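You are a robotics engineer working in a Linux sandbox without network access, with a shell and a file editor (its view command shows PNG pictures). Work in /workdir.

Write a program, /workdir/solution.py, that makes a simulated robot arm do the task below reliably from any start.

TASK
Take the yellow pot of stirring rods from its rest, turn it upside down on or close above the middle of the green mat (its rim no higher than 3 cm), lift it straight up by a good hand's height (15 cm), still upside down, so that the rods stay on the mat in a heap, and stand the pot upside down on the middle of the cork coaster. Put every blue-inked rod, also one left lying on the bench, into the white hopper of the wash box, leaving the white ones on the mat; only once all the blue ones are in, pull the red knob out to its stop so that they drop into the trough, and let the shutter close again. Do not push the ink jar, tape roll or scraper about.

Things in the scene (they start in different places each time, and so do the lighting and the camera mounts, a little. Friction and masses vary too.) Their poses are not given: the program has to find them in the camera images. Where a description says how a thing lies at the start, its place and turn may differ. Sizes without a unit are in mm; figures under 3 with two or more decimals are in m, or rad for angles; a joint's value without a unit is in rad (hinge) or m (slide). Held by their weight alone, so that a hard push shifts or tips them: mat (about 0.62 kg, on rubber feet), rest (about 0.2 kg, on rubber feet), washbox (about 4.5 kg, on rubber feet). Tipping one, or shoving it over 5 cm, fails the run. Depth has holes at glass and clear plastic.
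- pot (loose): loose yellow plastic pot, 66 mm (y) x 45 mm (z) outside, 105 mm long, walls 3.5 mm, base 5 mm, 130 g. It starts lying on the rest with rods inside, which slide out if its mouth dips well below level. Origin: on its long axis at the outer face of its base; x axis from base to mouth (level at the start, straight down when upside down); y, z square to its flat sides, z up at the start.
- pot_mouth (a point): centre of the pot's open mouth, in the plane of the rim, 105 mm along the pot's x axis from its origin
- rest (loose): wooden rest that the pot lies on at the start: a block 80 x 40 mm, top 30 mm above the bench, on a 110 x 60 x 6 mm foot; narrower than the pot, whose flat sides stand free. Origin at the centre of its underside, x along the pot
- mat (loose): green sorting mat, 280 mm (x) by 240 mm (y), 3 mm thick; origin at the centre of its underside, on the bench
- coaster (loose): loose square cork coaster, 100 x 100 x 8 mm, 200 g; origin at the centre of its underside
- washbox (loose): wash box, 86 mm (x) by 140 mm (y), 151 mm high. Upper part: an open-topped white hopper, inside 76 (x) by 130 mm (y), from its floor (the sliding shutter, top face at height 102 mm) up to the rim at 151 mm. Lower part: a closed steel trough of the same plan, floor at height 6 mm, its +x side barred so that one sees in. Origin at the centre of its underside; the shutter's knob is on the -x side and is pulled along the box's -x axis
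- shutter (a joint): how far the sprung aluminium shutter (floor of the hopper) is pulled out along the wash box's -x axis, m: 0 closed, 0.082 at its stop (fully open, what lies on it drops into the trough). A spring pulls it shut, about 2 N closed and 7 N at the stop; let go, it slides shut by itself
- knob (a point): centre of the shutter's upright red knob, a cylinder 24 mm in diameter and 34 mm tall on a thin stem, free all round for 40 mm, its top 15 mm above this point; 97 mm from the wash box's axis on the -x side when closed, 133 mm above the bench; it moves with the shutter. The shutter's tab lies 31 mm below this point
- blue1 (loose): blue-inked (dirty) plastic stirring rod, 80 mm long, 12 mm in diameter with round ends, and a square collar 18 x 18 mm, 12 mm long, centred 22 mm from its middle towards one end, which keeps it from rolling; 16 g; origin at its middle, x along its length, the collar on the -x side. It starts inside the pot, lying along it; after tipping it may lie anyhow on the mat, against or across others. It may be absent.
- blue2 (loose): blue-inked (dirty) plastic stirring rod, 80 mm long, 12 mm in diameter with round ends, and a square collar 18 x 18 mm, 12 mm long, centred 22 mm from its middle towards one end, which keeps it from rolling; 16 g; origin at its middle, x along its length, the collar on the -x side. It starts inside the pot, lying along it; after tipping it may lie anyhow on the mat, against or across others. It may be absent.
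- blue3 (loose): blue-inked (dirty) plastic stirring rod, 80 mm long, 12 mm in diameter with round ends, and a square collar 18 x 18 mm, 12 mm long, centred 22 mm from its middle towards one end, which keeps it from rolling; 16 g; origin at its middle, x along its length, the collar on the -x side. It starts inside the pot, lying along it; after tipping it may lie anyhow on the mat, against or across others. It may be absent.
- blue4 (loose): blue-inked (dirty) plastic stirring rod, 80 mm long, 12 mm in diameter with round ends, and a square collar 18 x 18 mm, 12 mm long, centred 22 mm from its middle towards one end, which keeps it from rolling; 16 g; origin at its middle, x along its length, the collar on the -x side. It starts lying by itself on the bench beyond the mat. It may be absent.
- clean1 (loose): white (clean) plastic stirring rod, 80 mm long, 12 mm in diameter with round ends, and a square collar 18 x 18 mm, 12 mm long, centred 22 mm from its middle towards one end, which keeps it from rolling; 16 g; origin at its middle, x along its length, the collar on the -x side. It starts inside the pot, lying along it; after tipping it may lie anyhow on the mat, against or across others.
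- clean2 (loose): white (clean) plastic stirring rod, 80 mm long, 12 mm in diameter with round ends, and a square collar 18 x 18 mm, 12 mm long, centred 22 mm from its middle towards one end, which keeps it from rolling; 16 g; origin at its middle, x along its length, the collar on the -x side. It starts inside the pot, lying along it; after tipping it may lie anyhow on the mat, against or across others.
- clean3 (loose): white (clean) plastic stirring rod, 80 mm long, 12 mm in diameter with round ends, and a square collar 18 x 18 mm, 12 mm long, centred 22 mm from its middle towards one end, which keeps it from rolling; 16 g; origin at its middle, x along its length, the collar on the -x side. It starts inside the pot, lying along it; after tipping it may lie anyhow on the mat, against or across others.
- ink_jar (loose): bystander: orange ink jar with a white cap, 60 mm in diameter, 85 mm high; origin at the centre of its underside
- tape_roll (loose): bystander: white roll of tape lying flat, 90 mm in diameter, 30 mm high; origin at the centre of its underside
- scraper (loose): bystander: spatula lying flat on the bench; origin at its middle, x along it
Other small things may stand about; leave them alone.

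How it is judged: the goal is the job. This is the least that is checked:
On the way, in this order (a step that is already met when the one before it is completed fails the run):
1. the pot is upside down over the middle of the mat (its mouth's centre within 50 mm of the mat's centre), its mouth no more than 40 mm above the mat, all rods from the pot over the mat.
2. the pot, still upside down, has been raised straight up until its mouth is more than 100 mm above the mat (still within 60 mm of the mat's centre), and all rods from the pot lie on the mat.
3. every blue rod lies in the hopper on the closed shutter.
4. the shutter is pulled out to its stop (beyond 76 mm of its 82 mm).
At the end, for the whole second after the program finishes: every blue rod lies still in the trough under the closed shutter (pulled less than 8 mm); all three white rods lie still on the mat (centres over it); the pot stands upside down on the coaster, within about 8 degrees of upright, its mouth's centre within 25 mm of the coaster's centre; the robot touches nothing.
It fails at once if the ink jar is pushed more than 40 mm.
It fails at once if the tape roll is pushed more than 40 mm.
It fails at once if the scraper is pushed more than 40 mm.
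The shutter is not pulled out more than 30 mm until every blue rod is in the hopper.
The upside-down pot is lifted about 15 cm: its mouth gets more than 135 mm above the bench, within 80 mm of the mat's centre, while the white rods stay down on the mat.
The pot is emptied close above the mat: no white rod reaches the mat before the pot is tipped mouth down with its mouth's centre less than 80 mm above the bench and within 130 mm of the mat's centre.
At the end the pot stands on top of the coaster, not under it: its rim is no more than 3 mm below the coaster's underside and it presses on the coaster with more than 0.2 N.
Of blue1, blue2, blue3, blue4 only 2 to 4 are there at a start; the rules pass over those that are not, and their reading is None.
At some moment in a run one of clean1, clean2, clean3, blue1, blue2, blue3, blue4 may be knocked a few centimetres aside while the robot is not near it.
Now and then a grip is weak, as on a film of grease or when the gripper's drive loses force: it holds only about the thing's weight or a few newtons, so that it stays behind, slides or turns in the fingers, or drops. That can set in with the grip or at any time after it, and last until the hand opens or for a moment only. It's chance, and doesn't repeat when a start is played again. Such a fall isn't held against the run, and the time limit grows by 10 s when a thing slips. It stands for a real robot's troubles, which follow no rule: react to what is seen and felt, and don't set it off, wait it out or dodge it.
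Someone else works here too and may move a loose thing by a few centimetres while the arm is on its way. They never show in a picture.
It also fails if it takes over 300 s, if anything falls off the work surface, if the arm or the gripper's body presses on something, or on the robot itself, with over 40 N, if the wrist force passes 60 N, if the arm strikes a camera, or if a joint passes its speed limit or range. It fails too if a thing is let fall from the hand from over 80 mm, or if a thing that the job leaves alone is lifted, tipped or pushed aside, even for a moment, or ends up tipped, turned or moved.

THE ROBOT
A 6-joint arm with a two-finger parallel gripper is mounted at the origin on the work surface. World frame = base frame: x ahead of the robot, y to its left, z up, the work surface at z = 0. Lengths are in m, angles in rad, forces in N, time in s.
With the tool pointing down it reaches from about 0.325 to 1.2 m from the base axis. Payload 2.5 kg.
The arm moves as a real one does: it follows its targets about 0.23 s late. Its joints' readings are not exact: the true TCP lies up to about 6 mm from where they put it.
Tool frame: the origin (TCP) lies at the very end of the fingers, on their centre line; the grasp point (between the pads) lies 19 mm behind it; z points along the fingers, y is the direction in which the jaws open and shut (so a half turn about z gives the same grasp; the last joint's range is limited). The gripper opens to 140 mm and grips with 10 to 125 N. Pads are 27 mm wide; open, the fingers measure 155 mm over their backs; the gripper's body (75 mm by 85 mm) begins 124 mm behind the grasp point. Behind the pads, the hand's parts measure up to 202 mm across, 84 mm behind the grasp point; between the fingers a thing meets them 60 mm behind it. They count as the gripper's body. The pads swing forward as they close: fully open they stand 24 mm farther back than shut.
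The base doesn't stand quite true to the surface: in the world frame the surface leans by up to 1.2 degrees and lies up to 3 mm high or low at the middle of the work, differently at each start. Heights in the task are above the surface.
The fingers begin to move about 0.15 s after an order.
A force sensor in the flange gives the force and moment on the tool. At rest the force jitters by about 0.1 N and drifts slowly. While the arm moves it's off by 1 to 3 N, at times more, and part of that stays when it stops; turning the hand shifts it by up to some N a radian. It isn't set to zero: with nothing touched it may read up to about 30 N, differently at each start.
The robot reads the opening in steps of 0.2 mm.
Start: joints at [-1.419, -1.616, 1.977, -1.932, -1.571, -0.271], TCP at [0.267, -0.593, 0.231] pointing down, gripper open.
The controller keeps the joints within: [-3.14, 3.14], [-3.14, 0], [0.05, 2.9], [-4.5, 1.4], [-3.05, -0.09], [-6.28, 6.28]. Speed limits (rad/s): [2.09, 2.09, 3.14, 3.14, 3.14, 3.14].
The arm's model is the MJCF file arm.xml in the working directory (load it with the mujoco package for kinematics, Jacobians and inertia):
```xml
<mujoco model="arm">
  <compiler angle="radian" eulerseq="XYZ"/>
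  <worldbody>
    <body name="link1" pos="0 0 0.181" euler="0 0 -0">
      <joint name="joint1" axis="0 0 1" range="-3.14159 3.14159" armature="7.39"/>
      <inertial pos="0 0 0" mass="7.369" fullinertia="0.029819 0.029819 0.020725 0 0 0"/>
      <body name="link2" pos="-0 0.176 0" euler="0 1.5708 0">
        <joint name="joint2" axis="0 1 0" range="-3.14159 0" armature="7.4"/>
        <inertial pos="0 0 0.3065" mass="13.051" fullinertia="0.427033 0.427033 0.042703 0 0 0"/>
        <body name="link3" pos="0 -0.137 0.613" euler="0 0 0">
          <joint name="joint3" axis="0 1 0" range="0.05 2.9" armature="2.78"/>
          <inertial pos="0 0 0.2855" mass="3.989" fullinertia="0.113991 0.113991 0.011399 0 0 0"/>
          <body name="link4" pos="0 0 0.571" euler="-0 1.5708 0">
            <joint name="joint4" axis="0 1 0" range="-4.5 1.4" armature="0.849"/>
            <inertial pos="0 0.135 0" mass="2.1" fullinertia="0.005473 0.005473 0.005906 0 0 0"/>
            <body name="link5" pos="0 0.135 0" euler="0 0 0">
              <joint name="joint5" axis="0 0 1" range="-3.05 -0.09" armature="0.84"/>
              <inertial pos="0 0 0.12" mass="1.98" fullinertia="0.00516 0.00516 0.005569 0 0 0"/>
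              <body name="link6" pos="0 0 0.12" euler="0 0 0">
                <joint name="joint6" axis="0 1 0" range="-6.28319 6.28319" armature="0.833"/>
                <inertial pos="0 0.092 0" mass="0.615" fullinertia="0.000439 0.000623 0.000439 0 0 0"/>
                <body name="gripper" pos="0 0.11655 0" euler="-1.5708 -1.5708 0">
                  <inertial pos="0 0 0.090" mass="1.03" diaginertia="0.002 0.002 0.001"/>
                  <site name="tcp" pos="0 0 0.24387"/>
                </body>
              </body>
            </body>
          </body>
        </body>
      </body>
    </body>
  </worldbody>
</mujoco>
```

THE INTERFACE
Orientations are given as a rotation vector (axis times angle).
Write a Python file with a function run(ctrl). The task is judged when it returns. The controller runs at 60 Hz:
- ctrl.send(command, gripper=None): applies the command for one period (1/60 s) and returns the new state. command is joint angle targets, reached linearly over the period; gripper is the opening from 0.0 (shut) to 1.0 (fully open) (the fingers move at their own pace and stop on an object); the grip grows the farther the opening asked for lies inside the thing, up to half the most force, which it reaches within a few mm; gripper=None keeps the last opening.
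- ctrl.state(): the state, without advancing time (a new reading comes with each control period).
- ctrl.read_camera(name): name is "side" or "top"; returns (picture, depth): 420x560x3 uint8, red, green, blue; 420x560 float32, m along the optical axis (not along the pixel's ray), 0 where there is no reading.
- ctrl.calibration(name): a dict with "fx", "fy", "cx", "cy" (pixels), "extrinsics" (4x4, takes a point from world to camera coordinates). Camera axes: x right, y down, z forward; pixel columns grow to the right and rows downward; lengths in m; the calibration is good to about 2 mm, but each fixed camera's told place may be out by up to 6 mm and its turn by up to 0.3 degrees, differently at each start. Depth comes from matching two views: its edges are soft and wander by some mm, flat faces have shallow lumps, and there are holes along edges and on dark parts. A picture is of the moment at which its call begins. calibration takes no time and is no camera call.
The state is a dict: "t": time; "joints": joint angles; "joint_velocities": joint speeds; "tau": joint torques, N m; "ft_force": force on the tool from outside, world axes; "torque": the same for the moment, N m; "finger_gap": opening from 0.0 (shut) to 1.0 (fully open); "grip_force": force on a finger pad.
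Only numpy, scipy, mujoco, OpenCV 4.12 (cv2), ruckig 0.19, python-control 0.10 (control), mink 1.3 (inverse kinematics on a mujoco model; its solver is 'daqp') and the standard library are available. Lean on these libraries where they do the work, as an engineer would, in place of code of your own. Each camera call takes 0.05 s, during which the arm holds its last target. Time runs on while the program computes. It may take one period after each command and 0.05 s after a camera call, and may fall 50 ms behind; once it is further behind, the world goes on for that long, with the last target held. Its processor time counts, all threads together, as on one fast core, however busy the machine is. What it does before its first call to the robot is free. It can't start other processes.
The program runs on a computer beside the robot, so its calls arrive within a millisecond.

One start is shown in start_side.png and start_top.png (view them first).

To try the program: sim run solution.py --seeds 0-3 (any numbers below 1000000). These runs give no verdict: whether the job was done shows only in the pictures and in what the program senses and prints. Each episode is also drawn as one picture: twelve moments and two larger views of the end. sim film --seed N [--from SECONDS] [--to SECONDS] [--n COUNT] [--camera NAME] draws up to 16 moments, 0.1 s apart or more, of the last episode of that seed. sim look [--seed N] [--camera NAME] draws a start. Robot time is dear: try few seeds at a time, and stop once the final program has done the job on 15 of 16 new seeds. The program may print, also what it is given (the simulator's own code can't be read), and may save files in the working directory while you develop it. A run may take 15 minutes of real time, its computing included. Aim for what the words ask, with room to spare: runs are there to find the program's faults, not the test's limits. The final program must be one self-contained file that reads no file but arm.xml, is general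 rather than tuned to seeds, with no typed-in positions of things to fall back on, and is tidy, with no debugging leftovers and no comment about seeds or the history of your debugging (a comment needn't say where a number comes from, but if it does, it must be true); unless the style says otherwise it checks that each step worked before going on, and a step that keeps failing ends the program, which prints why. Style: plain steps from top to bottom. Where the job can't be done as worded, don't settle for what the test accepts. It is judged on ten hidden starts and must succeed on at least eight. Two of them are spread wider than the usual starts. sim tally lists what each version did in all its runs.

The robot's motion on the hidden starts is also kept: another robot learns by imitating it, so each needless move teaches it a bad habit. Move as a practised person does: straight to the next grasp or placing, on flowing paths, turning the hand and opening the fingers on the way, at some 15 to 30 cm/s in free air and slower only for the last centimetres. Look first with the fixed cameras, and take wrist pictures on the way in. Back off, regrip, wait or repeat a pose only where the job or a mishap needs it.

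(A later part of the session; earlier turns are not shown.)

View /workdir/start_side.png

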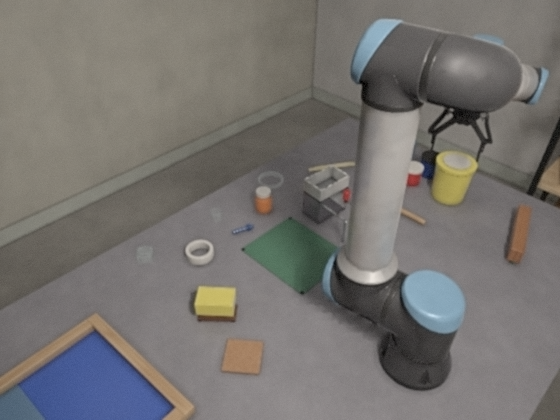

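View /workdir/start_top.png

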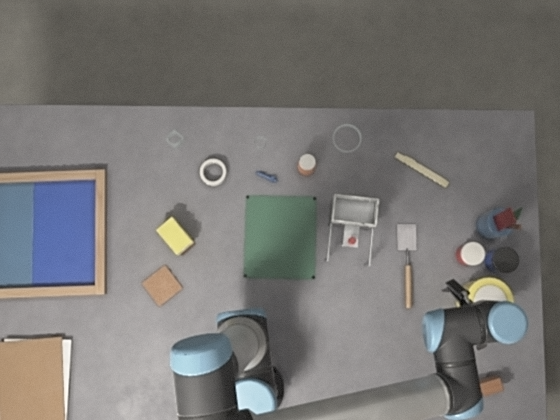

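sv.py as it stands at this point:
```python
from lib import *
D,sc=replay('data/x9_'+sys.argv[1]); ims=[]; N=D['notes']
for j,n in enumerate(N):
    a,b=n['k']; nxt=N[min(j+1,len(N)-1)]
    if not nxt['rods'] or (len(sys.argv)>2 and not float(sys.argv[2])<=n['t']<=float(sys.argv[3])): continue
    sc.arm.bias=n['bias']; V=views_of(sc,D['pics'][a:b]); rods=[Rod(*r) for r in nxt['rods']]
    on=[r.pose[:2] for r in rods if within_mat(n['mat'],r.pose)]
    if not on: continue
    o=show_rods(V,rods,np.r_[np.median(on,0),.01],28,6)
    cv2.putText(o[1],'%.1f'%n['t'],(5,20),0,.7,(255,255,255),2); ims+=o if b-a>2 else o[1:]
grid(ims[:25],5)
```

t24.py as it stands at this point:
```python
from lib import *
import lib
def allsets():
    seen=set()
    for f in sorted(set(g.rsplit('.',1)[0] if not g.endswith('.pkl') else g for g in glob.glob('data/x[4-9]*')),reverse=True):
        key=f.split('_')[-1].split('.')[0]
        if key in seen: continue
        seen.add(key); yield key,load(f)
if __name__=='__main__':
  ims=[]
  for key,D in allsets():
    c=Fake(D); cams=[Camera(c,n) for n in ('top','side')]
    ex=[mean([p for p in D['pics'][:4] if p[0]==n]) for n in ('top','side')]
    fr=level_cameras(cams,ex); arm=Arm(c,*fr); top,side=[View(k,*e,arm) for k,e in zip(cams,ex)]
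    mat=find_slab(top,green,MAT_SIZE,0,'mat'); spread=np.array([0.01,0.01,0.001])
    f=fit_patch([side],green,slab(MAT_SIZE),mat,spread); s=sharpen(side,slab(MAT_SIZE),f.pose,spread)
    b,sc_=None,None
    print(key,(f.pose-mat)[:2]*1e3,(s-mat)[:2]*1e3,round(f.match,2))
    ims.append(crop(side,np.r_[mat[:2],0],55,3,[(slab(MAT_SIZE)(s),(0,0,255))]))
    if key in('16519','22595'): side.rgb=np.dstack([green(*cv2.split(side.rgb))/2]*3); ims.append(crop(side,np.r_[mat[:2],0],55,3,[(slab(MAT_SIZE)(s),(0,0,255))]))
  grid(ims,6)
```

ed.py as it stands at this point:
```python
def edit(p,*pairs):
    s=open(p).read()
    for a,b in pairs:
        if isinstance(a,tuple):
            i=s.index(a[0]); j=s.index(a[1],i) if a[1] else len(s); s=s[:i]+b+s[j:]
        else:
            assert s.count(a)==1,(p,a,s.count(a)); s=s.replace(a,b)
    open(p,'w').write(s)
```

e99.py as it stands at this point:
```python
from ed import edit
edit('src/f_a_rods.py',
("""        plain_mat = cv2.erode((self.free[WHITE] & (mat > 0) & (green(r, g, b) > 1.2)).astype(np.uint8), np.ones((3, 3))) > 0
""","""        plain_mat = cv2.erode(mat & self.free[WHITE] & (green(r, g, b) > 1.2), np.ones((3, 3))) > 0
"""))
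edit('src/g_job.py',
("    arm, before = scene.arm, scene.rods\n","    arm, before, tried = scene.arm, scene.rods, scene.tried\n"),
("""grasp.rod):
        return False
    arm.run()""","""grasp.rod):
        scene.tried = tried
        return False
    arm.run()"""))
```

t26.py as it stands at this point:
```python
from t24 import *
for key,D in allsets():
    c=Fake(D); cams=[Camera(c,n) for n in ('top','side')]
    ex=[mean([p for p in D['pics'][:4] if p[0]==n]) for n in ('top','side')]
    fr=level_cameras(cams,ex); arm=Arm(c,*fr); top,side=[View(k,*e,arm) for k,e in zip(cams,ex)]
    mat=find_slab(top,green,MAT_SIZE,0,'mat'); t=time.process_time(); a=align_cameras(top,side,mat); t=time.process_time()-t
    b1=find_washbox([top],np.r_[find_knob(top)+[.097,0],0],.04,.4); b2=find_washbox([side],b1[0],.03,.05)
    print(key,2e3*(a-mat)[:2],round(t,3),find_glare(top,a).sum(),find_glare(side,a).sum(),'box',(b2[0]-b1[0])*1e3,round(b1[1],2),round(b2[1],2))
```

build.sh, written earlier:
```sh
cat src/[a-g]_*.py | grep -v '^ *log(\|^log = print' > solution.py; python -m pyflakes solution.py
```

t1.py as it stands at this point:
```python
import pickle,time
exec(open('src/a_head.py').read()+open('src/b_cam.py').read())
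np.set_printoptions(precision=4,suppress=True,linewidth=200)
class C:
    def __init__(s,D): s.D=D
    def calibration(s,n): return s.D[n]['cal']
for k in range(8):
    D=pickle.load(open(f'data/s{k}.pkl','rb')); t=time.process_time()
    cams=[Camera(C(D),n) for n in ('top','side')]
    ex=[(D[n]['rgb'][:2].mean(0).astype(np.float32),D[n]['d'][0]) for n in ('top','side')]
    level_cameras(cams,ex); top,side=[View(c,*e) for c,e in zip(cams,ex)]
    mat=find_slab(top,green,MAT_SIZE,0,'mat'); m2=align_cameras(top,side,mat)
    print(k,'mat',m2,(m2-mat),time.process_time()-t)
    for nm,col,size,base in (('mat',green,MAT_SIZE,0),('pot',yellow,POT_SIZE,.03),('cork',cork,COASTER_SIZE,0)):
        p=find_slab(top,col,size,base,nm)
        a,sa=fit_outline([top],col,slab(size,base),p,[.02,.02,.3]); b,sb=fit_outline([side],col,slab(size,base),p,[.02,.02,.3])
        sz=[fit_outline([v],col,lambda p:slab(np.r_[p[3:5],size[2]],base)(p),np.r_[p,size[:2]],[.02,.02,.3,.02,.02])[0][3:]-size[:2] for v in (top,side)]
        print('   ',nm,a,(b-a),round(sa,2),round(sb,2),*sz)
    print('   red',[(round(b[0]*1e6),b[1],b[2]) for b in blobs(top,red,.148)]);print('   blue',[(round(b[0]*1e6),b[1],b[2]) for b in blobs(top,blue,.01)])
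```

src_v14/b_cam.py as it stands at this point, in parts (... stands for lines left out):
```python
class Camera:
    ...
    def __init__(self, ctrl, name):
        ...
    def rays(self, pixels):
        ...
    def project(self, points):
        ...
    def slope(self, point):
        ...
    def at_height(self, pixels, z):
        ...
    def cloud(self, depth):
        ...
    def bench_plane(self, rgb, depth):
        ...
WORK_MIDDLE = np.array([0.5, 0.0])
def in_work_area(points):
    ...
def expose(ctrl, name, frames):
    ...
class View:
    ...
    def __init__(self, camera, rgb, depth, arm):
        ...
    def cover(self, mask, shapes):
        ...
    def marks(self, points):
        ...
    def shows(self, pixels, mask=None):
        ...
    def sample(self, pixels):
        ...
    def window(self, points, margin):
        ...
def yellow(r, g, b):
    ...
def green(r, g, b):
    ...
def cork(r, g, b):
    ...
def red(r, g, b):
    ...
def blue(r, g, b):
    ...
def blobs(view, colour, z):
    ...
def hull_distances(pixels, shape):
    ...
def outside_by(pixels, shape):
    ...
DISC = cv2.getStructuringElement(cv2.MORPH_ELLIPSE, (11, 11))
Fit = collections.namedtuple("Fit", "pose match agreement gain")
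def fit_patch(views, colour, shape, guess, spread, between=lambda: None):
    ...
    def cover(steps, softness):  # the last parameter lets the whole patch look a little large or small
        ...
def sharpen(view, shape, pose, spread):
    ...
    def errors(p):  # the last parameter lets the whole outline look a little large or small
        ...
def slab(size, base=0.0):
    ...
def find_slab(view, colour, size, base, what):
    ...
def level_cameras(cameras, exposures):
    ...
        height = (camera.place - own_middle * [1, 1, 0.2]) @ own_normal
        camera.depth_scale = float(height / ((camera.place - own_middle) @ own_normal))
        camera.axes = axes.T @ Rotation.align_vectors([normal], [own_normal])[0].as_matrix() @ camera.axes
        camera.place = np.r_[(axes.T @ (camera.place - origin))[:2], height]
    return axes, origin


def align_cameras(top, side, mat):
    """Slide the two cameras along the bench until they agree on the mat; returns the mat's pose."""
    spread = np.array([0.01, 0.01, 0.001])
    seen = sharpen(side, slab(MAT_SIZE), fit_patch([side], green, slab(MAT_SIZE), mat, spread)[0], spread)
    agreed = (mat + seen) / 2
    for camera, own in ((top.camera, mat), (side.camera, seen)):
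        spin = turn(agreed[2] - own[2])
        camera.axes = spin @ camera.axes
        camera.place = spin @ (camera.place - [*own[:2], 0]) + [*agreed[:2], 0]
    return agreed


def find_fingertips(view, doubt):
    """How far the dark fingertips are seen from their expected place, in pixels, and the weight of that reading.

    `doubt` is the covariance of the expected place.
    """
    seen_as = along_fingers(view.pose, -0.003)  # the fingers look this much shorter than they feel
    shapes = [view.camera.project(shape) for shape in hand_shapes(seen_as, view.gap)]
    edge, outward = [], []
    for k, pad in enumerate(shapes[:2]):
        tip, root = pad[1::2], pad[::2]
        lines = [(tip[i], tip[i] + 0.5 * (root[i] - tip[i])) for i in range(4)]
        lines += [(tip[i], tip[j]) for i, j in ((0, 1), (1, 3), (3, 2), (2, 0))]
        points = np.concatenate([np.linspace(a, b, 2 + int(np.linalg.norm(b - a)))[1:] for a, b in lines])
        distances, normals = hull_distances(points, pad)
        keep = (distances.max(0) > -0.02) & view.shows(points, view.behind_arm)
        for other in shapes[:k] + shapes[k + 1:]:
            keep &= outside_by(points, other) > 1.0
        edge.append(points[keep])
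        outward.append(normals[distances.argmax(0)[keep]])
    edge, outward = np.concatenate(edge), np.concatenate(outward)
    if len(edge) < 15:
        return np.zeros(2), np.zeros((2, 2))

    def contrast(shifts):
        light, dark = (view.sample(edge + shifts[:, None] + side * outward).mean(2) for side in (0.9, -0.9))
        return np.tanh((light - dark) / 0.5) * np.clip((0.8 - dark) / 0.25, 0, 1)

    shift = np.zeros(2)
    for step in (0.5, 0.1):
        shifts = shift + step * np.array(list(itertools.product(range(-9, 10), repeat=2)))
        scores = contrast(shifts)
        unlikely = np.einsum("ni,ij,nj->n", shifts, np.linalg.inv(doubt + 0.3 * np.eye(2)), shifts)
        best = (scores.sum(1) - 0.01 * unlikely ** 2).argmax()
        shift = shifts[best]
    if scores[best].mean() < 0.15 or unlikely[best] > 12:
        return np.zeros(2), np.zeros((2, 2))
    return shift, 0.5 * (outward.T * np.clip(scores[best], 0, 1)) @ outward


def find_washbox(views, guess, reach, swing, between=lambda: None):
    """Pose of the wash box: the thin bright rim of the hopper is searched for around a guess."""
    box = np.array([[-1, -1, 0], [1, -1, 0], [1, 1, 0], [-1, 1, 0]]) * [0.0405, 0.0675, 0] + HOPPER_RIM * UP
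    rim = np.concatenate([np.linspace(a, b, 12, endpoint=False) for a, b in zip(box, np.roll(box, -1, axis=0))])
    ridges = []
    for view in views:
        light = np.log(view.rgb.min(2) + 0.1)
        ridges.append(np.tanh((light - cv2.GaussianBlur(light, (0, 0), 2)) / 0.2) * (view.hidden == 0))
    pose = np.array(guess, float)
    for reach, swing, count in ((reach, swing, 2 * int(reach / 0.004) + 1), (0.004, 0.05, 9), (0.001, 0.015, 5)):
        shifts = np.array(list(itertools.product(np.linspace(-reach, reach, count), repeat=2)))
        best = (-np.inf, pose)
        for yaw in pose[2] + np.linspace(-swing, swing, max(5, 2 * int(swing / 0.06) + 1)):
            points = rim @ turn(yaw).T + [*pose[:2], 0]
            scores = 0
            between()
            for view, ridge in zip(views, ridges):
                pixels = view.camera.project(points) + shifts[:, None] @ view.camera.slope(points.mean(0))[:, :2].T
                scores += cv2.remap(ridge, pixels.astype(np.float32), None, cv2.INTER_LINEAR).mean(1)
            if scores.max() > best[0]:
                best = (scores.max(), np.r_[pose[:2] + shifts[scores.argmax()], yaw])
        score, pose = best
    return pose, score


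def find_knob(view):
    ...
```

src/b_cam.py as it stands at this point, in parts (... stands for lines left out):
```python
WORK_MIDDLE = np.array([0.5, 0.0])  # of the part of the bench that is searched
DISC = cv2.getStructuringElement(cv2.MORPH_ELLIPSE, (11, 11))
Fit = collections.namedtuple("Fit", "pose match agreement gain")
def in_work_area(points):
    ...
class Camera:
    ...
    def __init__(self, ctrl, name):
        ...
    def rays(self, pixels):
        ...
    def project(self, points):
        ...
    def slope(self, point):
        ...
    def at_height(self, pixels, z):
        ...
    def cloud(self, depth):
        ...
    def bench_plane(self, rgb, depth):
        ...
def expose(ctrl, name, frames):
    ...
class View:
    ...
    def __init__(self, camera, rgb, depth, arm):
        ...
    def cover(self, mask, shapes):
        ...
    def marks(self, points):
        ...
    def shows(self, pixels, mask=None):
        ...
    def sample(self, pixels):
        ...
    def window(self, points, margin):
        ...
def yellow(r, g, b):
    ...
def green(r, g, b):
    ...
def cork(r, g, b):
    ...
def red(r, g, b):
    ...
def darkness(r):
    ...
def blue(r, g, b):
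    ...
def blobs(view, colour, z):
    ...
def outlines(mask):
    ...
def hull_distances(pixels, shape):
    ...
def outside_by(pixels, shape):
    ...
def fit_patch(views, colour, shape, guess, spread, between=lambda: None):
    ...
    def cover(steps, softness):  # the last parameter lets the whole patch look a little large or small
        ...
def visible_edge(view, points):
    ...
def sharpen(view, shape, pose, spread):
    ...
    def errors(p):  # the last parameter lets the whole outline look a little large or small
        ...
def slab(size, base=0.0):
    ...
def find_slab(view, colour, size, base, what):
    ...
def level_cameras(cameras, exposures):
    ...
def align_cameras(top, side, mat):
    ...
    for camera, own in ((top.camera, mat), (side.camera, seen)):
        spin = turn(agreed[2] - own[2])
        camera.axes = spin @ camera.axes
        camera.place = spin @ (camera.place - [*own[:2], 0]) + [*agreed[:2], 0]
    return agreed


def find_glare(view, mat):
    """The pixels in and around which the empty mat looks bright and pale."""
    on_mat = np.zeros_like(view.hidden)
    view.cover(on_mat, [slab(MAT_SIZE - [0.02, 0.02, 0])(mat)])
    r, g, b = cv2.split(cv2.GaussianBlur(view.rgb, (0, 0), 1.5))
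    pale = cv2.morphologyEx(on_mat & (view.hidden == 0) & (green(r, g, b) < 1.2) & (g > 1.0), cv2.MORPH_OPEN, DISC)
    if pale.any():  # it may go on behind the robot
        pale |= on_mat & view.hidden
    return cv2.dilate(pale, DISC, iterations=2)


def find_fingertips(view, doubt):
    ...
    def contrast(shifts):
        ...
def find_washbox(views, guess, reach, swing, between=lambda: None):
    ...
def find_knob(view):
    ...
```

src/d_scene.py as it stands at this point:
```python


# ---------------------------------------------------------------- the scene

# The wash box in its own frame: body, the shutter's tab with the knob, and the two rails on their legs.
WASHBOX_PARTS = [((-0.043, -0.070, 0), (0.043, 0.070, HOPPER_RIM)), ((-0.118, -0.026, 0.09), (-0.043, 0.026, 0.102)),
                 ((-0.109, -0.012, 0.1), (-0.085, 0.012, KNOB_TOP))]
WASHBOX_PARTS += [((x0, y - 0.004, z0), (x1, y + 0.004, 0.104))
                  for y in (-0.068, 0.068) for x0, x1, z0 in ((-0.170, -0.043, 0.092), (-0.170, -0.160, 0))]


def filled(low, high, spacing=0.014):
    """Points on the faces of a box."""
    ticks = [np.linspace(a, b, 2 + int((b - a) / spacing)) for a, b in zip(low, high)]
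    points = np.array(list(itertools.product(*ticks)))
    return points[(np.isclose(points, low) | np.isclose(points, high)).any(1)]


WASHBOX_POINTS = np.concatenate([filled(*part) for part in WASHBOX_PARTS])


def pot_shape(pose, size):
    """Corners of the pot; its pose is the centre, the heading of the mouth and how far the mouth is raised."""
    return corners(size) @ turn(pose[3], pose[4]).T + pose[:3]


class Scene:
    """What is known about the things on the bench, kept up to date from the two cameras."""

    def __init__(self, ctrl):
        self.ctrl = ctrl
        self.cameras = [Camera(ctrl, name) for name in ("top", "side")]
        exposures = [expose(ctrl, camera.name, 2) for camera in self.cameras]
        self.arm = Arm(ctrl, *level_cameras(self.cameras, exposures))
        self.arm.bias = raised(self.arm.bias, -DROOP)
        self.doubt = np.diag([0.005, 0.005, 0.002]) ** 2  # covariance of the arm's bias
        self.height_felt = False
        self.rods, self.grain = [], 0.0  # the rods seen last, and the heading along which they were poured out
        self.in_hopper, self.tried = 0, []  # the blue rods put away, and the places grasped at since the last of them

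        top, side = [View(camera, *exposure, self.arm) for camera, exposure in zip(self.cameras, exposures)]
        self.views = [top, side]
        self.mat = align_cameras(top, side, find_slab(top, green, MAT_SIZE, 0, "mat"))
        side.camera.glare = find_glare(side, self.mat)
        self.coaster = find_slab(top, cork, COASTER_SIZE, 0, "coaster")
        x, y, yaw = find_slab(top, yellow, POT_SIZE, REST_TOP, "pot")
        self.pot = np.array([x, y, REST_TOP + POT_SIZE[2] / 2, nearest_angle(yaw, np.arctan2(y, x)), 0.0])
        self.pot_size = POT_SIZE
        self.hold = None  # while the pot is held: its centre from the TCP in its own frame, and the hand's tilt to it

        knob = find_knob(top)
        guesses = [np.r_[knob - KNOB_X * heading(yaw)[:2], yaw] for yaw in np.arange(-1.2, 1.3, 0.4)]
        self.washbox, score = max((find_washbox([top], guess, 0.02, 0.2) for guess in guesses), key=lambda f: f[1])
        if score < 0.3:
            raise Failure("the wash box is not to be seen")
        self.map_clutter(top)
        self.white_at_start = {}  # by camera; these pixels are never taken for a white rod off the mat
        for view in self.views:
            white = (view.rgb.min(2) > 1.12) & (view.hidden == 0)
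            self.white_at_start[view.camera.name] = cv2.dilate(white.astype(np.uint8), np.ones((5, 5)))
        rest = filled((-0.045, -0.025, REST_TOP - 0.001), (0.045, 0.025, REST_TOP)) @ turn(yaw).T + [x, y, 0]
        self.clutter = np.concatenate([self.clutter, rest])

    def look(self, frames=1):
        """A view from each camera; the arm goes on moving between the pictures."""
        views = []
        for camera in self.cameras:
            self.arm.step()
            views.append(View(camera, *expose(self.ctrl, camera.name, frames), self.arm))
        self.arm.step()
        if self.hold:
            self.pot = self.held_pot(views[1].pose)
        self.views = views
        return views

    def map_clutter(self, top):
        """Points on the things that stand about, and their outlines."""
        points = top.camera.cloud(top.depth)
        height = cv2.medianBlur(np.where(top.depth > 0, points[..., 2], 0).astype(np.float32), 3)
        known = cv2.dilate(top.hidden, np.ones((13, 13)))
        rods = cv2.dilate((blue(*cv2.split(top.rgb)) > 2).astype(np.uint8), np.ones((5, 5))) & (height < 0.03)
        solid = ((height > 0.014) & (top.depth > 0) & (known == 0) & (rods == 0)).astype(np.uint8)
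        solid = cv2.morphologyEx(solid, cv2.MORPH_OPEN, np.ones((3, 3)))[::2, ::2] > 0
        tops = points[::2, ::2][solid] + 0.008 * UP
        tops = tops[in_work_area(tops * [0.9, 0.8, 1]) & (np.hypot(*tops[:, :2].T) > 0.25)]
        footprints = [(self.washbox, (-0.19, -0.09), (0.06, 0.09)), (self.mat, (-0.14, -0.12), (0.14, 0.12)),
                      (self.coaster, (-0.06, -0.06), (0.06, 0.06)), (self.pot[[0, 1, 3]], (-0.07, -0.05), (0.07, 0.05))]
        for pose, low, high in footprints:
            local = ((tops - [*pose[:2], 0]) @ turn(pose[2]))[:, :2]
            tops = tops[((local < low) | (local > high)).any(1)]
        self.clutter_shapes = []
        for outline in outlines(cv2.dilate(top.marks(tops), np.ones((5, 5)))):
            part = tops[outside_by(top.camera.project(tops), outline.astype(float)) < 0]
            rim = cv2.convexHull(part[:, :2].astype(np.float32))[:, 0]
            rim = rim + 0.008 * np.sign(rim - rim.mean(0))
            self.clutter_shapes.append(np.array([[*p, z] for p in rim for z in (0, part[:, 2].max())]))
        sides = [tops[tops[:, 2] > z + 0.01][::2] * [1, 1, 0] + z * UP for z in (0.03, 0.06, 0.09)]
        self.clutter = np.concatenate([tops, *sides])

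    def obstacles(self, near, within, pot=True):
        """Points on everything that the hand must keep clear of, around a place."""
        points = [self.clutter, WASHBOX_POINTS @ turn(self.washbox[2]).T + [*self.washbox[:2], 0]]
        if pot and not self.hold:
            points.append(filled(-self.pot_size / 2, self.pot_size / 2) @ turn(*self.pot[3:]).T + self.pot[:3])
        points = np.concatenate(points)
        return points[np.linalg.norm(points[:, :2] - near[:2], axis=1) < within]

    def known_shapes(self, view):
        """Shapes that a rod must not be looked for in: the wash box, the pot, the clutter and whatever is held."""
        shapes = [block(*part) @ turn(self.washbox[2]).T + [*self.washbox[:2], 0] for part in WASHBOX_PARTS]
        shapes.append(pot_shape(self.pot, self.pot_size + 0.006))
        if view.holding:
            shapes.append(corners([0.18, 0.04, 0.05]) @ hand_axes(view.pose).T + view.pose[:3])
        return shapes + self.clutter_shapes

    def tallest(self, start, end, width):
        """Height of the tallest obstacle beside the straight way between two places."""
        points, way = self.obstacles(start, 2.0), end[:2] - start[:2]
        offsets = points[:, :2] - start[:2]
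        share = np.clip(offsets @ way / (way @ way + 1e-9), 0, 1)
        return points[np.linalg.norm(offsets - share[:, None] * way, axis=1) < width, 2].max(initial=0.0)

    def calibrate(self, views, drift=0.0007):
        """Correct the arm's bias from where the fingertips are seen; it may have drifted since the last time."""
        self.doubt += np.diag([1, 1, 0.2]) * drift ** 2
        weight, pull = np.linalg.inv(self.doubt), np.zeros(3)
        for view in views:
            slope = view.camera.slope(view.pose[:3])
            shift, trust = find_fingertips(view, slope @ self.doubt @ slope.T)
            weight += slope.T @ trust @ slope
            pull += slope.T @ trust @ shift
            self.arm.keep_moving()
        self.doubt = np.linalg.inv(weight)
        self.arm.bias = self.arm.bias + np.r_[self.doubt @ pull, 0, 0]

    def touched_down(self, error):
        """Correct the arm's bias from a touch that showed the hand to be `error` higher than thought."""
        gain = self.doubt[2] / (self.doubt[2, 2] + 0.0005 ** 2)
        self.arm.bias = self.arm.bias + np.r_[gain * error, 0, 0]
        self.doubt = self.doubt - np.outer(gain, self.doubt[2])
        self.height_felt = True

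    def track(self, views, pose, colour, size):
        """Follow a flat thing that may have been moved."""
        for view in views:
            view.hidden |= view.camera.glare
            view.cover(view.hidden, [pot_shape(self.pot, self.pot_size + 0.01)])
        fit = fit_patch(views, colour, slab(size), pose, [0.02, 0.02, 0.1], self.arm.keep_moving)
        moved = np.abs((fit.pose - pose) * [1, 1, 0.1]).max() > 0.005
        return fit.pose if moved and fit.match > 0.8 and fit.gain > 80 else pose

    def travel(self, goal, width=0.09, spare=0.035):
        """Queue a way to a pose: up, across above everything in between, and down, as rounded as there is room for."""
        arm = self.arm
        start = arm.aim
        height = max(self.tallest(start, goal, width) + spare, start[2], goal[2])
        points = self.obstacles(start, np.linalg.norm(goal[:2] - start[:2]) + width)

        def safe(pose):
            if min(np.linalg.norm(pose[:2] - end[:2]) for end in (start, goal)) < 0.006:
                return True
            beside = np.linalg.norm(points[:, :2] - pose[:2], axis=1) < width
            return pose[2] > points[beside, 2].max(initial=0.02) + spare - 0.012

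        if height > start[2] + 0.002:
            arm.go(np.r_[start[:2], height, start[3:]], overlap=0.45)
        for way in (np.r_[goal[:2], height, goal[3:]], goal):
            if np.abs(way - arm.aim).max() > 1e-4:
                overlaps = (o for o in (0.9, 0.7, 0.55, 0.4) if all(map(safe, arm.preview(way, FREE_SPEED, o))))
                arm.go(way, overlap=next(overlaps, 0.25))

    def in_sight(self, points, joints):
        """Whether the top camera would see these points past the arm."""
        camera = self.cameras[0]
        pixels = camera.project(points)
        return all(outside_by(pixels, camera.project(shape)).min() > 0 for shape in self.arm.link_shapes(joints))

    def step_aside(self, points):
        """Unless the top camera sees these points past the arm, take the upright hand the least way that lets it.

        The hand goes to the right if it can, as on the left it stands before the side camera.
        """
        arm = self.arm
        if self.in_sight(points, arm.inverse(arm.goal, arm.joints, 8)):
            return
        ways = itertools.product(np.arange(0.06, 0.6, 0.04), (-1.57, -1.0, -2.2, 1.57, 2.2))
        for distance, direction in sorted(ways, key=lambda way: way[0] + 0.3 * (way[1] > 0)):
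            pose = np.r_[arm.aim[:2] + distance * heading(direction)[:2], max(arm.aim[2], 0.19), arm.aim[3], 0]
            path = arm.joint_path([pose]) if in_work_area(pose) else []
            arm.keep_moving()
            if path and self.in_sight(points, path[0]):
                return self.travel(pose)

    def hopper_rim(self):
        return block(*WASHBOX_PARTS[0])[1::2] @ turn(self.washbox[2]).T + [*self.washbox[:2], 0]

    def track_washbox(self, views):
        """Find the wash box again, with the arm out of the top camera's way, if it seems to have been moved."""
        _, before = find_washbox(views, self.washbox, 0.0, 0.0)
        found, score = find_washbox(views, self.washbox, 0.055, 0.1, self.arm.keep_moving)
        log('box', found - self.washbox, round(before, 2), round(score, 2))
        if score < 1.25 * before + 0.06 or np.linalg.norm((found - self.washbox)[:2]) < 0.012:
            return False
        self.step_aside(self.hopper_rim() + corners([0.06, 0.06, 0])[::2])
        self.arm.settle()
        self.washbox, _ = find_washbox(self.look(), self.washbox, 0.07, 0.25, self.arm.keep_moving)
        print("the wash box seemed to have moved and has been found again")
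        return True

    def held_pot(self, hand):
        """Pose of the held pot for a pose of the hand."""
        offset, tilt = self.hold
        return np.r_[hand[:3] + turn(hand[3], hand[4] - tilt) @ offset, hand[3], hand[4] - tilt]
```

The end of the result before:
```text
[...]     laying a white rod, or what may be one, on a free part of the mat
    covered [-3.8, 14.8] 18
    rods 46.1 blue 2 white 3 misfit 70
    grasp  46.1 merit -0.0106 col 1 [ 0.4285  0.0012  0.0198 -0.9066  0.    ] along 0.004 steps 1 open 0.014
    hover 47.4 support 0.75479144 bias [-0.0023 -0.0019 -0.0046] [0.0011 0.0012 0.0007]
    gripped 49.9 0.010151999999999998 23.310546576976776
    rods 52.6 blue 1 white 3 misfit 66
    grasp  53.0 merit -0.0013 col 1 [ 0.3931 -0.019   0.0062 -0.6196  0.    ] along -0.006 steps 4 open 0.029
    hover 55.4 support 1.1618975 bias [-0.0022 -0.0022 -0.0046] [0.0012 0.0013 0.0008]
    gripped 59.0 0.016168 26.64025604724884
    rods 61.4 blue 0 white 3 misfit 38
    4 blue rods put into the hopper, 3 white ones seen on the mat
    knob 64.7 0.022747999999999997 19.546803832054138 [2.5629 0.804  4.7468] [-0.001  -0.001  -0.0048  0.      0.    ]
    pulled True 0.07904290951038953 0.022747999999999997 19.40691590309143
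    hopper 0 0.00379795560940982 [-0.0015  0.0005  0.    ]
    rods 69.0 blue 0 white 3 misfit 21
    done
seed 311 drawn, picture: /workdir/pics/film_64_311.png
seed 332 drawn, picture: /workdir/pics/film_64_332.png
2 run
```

```bash
cd /workdir && python sv.py 9533 26 59
```

View /workdir/pics/a.png

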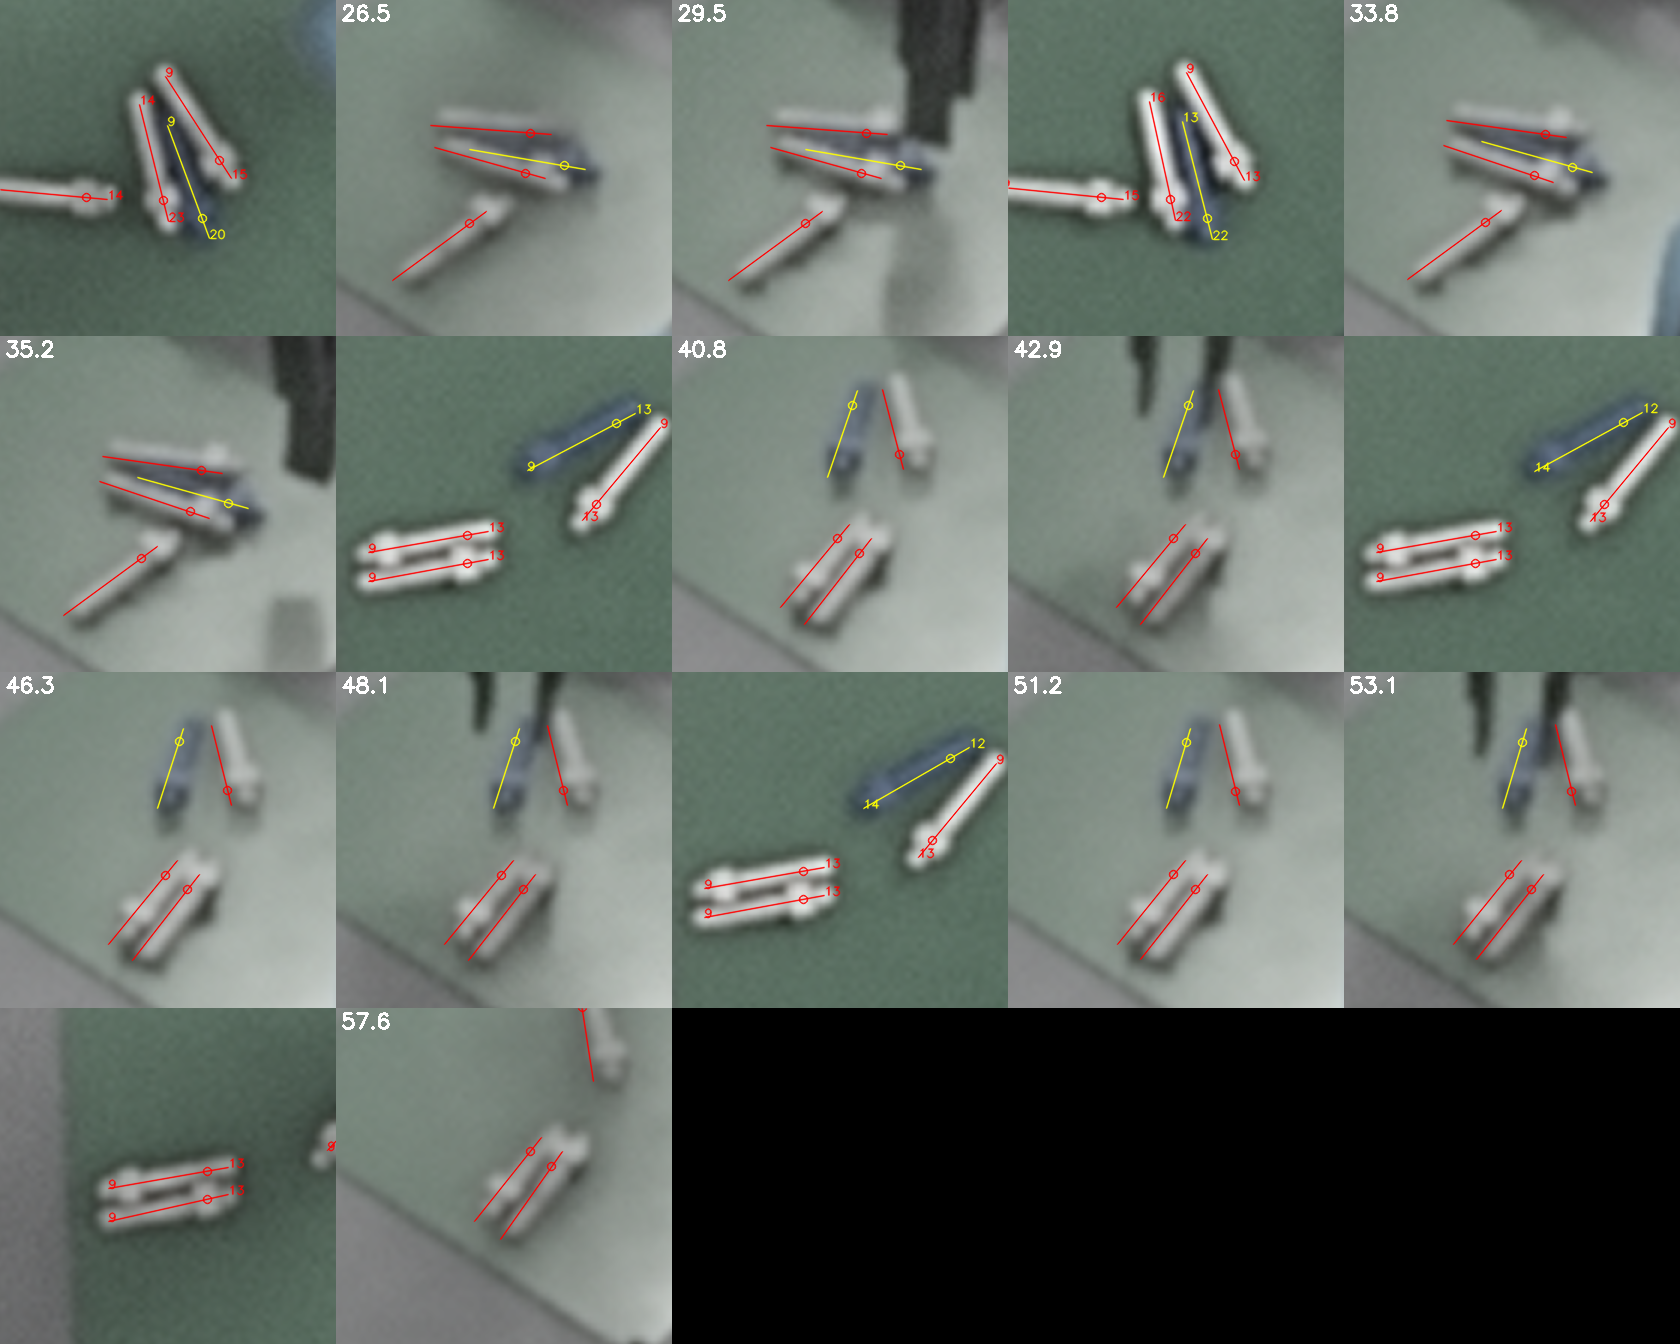

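```bash
cd /workdir && cat > t29.py <<'E'
from t24 import *
ims=[]
def dot(v,p):
    c=v.camera.project(p); o=np.dstack(np.meshgrid(np.arange(-4,4.01,.25),np.arange(-4,4.01,.25)))
    if not v.shows(c,cv2.dilate(v.hidden,np.ones((7,7)))): return None
    g=cv2.GaussianBlur(v.rgb.mean(2),(0,0),.7); s=cv2.remap(g,(c+o).astype(np.float32),None,cv2.INTER_CUBIC); k=np.unravel_index(s.argmin(),s.shape)
    return v.camera.at_height(c+o[k],.003)[:2]
for key,D in allsets():
    c=Fake(D); cams=[Camera(c,n) for n in ('top','side')]
    ex=[mean([p for p in D['pics'][:4] if p[0]==n]) for n in ('top','side')]
    fr=level_cameras(cams,ex); arm=Arm(c,*fr); top,side=[View(k,*e,arm) for k,e in zip(cams,ex)]
    mat=align_cameras(top,side,find_slab(top,green,MAT_SIZE,0,'mat')); gl=find_glare(side,mat).sum()
    co=find_slab(top,cork,COASTER_SIZE,0,'c'); sp=np.array([.01,.01,.001]); c2=sharpen(side,slab(COASTER_SIZE),fit_patch([side],cork,slab(COASTER_SIZE),co,sp)[0],sp)
    ds=[];loc=[]
    for p in corners([.264,.224,0])[::2]@turn(mat[2]).T+[*mat[:2],.003]:
        a,b=dot(top,p),dot(side,p)
        if a is not None and b is not None: ds.append(((b-a)*1e3).round(0)); loc.append(abs((a-mat[:2])@turn(mat[2])[:2,:2]))
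    print(key,gl,'coaster',((c2-co)[:2]*1e3).round(1),'dots',*ds,np.median(loc,0))
    if gl: ims.append(crop(side,np.r_[mat[:2],0],60,5,[(slab(MAT_SIZE)(mat),(0,0,255))]))
grid(ims,3)
E
python t29.py
```

View /workdir/pics/a.png

```text
9533 5675 coaster [-5.7 -6.9] dots [-5. -5.] [-4. -8.] [-5. -7.] [0.1336 0.1137]
6147 3006 coaster [ 4.3 -2.9] dots [1. 0.] [1. 1.] [ -2. -19.] [0.1328 0.1137]
5909 0 coaster [-0.4 -0.3] dots [-1. -0.] [-2.  2.] [1. 0.] [0.1326 0.1137]
3799 0 coaster [ 1.1 -3.1] dots [-1.  2.] [2. 1.] [ 0. -1.] [0.1331 0.1136]
29065 0 coaster [-2.8 -2.5] dots [-2.  1.] [-1. -1.] [0.1341 0.1146]
26899 0 coaster [-0.1 -5.5] dots [2. 1.] [ 1. -3.] [-1.  3.] [-2. -1.] [0.1328 0.1137]
24589 0 coaster [ 2.8 -1.9] dots [ 1. -1.] [1. 1.] [ 1. -3.] [ 1. -1.] [0.1329 0.1141]
24230 0 coaster [ 0.5 -3.6] dots [-1. -1.] [-0.  1.] [-1. -2.] [0.1331 0.1139]
22986 0 coaster [ 2.  -3.1] dots [-1. -0.] [0. 1.] [ 0. -1.] [0.133  0.1136]
22971 0 coaster [ 3.6 -4.2] dots [ 1. -1.] [ 1. -1.] [-1.  1.] [-0.  0.] [0.1329 0.1137]
22595 5322 coaster [-4.9 -2.8] dots [-0. -2.] [ 0. -1.] [0.1328 0.1141]
20735 0 coaster [-1.8  1.3] dots [1. 0.] [ 3. -2.] [ 0. -1.] [0.1337 0.1144]
19024 0 coaster [ 2.8 -3.4] dots [2. 0.] [ 0. -1.] [-0. -0.] [0.1329 0.1137]
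18256 0 coaster [ 3.6 -2.2] dots [0. 1.] [-0.  1.] [ 1. -0.] [0.1329 0.1136]
16519 6424 coaster [-6.6  2.6] dots [-2.  2.] [-4.  5.] [-3.  4.] [0.1332 0.114 ]
1358 3273 coaster [-2.  -2.3] dots [ 1. -0.] [-1. -1.] [-0. -0.] [0.1327 0.1136]
12485 3638 coaster [ 3.  -6.9] dots [5. 4.] [-0. -4.] [0.1322 0.116 ]
10425 0 coaster [1.3 0.7] dots [-1. -1.] [1. 1.] [ 1. -1.] [0.133  0.1145]
20054 0 coaster [ 3.9 -4. ] dots [-1.  0.] [ 2. -1.] [ 0. -1.] [ 0. -1.] [0.1333 0.1142]
16112 0 coaster [ 3.8 -2.5] dots [ 0. -1.] [ 1. -0.] [ 0. -2.] [0.1329 0.1137]
11845 0 coaster [-1.4 -2.7] dots [-0.  0.] [-0. -3.] [0.1326 0.112 ]
29729 0 coaster [-2.3 -1.9] dots [ 0. -0.] [1. 1.] [-1.  0.] [0.1331 0.1144]
14462 0 coaster [ 1.6 -3.8] dots [-2.  1.] [-2.  2.] [-0. -2.] [0.1335 0.1139]
7326 0 coaster [-1.1 -1. ] dots [-1. -1.] [-2.  3.] [ 0. -2.] [2. 0.] [0.1332 0.1142]
12693 0 coaster [ 9.9 -5.3] dots [ 2. -2.] [-0. -1.] [1. 1.] [0.1329 0.1144]
23350 0 coaster [0.3 1.2] dots [1. 0.] [-2.  1.] [-1. -1.] [0.1337 0.1137]
```

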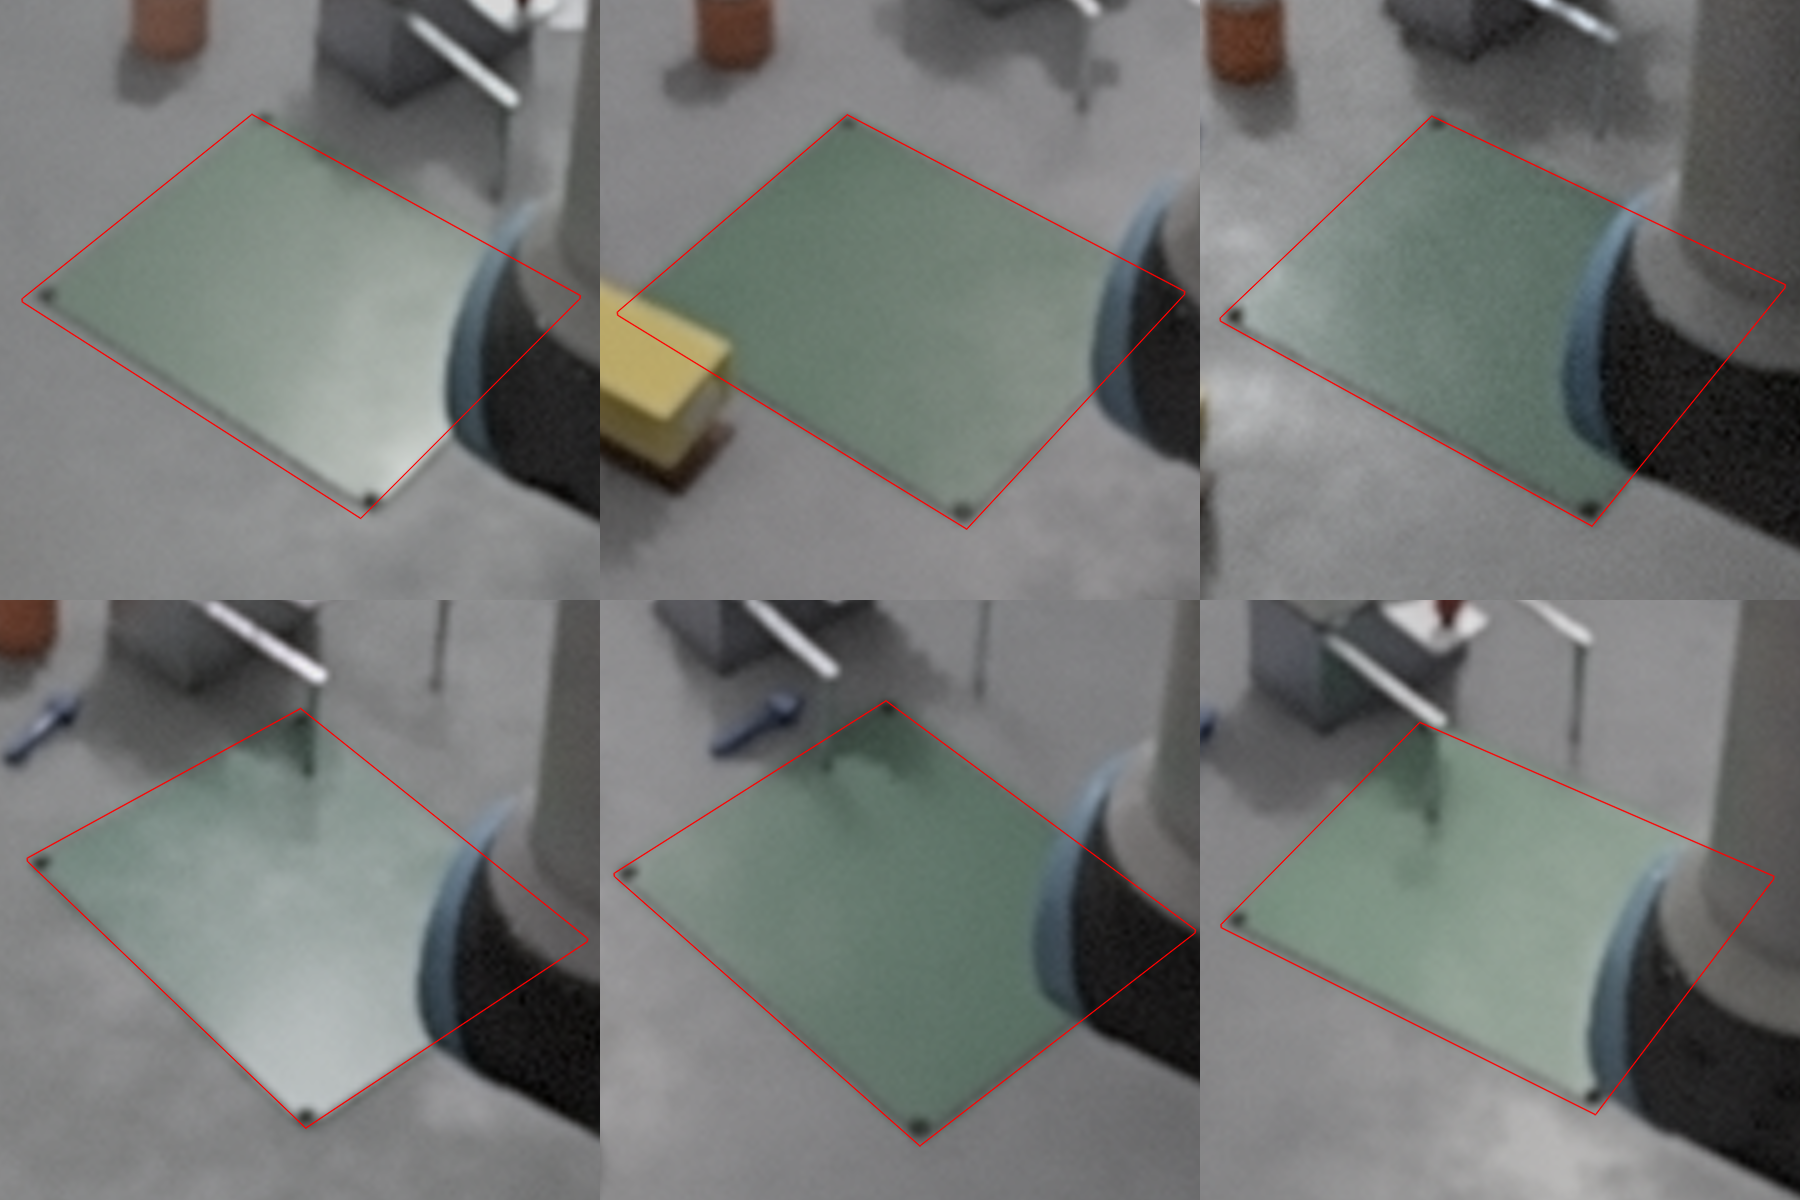

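```bash
cd /workdir && cat > e99.py <<'E'
from ed import edit
s=open('src/b_cam.py').read()
i=s.index('def align_cameras'); j=s.index('def find_glare'); k=s.index('def find_fingertips')
new=s[j:k]+'''def square_grid(reach, count):
    return np.array(list(itertools.product(np.linspace(-reach, reach, count), repeat=2)))


def match_mat_edges(view, mat):
    """The mat's place to within a few mm, going by its edges, as glare may rob it of its colour."""
    edge, outward = visible_edge(view, slab(MAT_SIZE)(mat))
    shifts = square_grid(0.02, 21)
    pixels = edge + shifts[:, None] @ view.camera.slope(np.r_[mat[:2], 0])[:, :2].T
    inner, outer = (view.sample(pixels + by * outward) for by in (-1.5, 1.5))
    greener = green(*cv2.split(inner)) - green(*cv2.split(outer))
    steps = np.tanh(np.abs(inner - outer).mean(2) / 0.2) + np.tanh(greener)
    return mat + [*shifts[steps.sum(1).argmax()], 0]


def match_mat_spots(view, mat):
    """Refine the mat's place on the dark spots in its corners, which stay sharp in glare."""
    spots = slab(MAT_SIZE - [0.014, 0.013, 0])(mat)[1::2]
    shifts = square_grid(0.012, 49)
    light = np.log(view.rgb.mean(2) + 0.1)
    dark = np.tanh((cv2.GaussianBlur(light, (0, 0), 1.6) - cv2.GaussianBlur(light, (0, 0), 0.7)) / 0.15)
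    pixels = view.camera.project(spots + np.pad(shifts, ((0, 0), (0, 1)))[:, None])
    scores = cv2.remap(dark * (view.hidden == 0), pixels.astype(np.float32), None, cv2.INTER_CUBIC)
    return mat + [*shifts[scores.sum(1).argmax()], 0]


def align_cameras(top, side, mat):
    """Slide the two cameras along the bench until they agree on the mat; returns the mat's pose."""
    seen = match_mat_edges(side, mat)
    side.camera.glare = find_glare(side, seen)
    if side.camera.glare.any():
        seen = match_mat_spots(side, seen)
    else:
        seen = sharpen(side, slab(MAT_SIZE), seen, np.array([0.01, 0.01, 0.001]))
'''+s[s.index('    agreed = (mat + seen)'):j]
open('src/b_cam.py','w').write(s[:i]+new+s[k:])
edit('src/b_cam.py',("        shifts = np.array(list(itertools.product(np.linspace(-reach, reach, count), repeat=2)))\n","        shifts = square_grid(reach, count)\n"),
("shift + step * np.array(list(itertools.product(range(-9, 10), repeat=2)))","shift + square_grid(9 * step, 19)"))
edit('src/d_scene.py',("        side.camera.glare = find_glare(side, self.mat)\n",""))
E
python e99.py; sh build.sh; python t29.py | awk '$2>0'; python t26.py | awk '{print}' | grep -v ' 0 0 box'
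```

```text
9533 5704 coaster [-2.3  0.4] dots [-1.  2.] [ 0. -1.] [-1. -0.] [0.1336 0.1137]
6147 2983 coaster [ 3.4 -4.9] dots [ 0. -2.] [-0. -1.] [ -1. -20.] [0.1328 0.1137]
22595 5342 coaster [-5.5 -1.9] dots [-1. -1.] [-1.  1.] [0.1328 0.1141]
16519 6497 coaster [-4.1 -0.9] dots [-1. -1.] [-2.  2.] [-0.  1.] [0.1332 0.114 ]
1358 3273 coaster [-2.  -1.7] dots [ 1. -0.] [-1. -1.] [-1.  0.] [0.1327 0.1136]
12485 3629 coaster [ 3.1 -4.3] dots [4. 7.] [-0. -1.] [0.1322 0.116 ]
9533 [-8.  -3.5] 0.014 0 5704 box [-1.  -1.5 -7.5] 0.83 0.62
6147 [-1.   3.5] 0.013 0 2983 box [-0.5    -2.7857  0.    ] 0.71 0.59
22595 [ 2.5 -1.5] 0.013 0 5342 box [-0.5 -1.   0. ] 0.81 0.68
16519 [-5.5  3.5] 0.012 0 6497 box [-1.5 -1.5  0. ] 0.79 0.62
1358 [-6.5  3.5] 0.012 0 3273 box [ -1.   -1.  -17.5] 0.75 0.58
12485 [ 2.5 12.5] 0.013 0 3629 box [-1.5    -2.7857  7.5   ] 0.84 0.66
```

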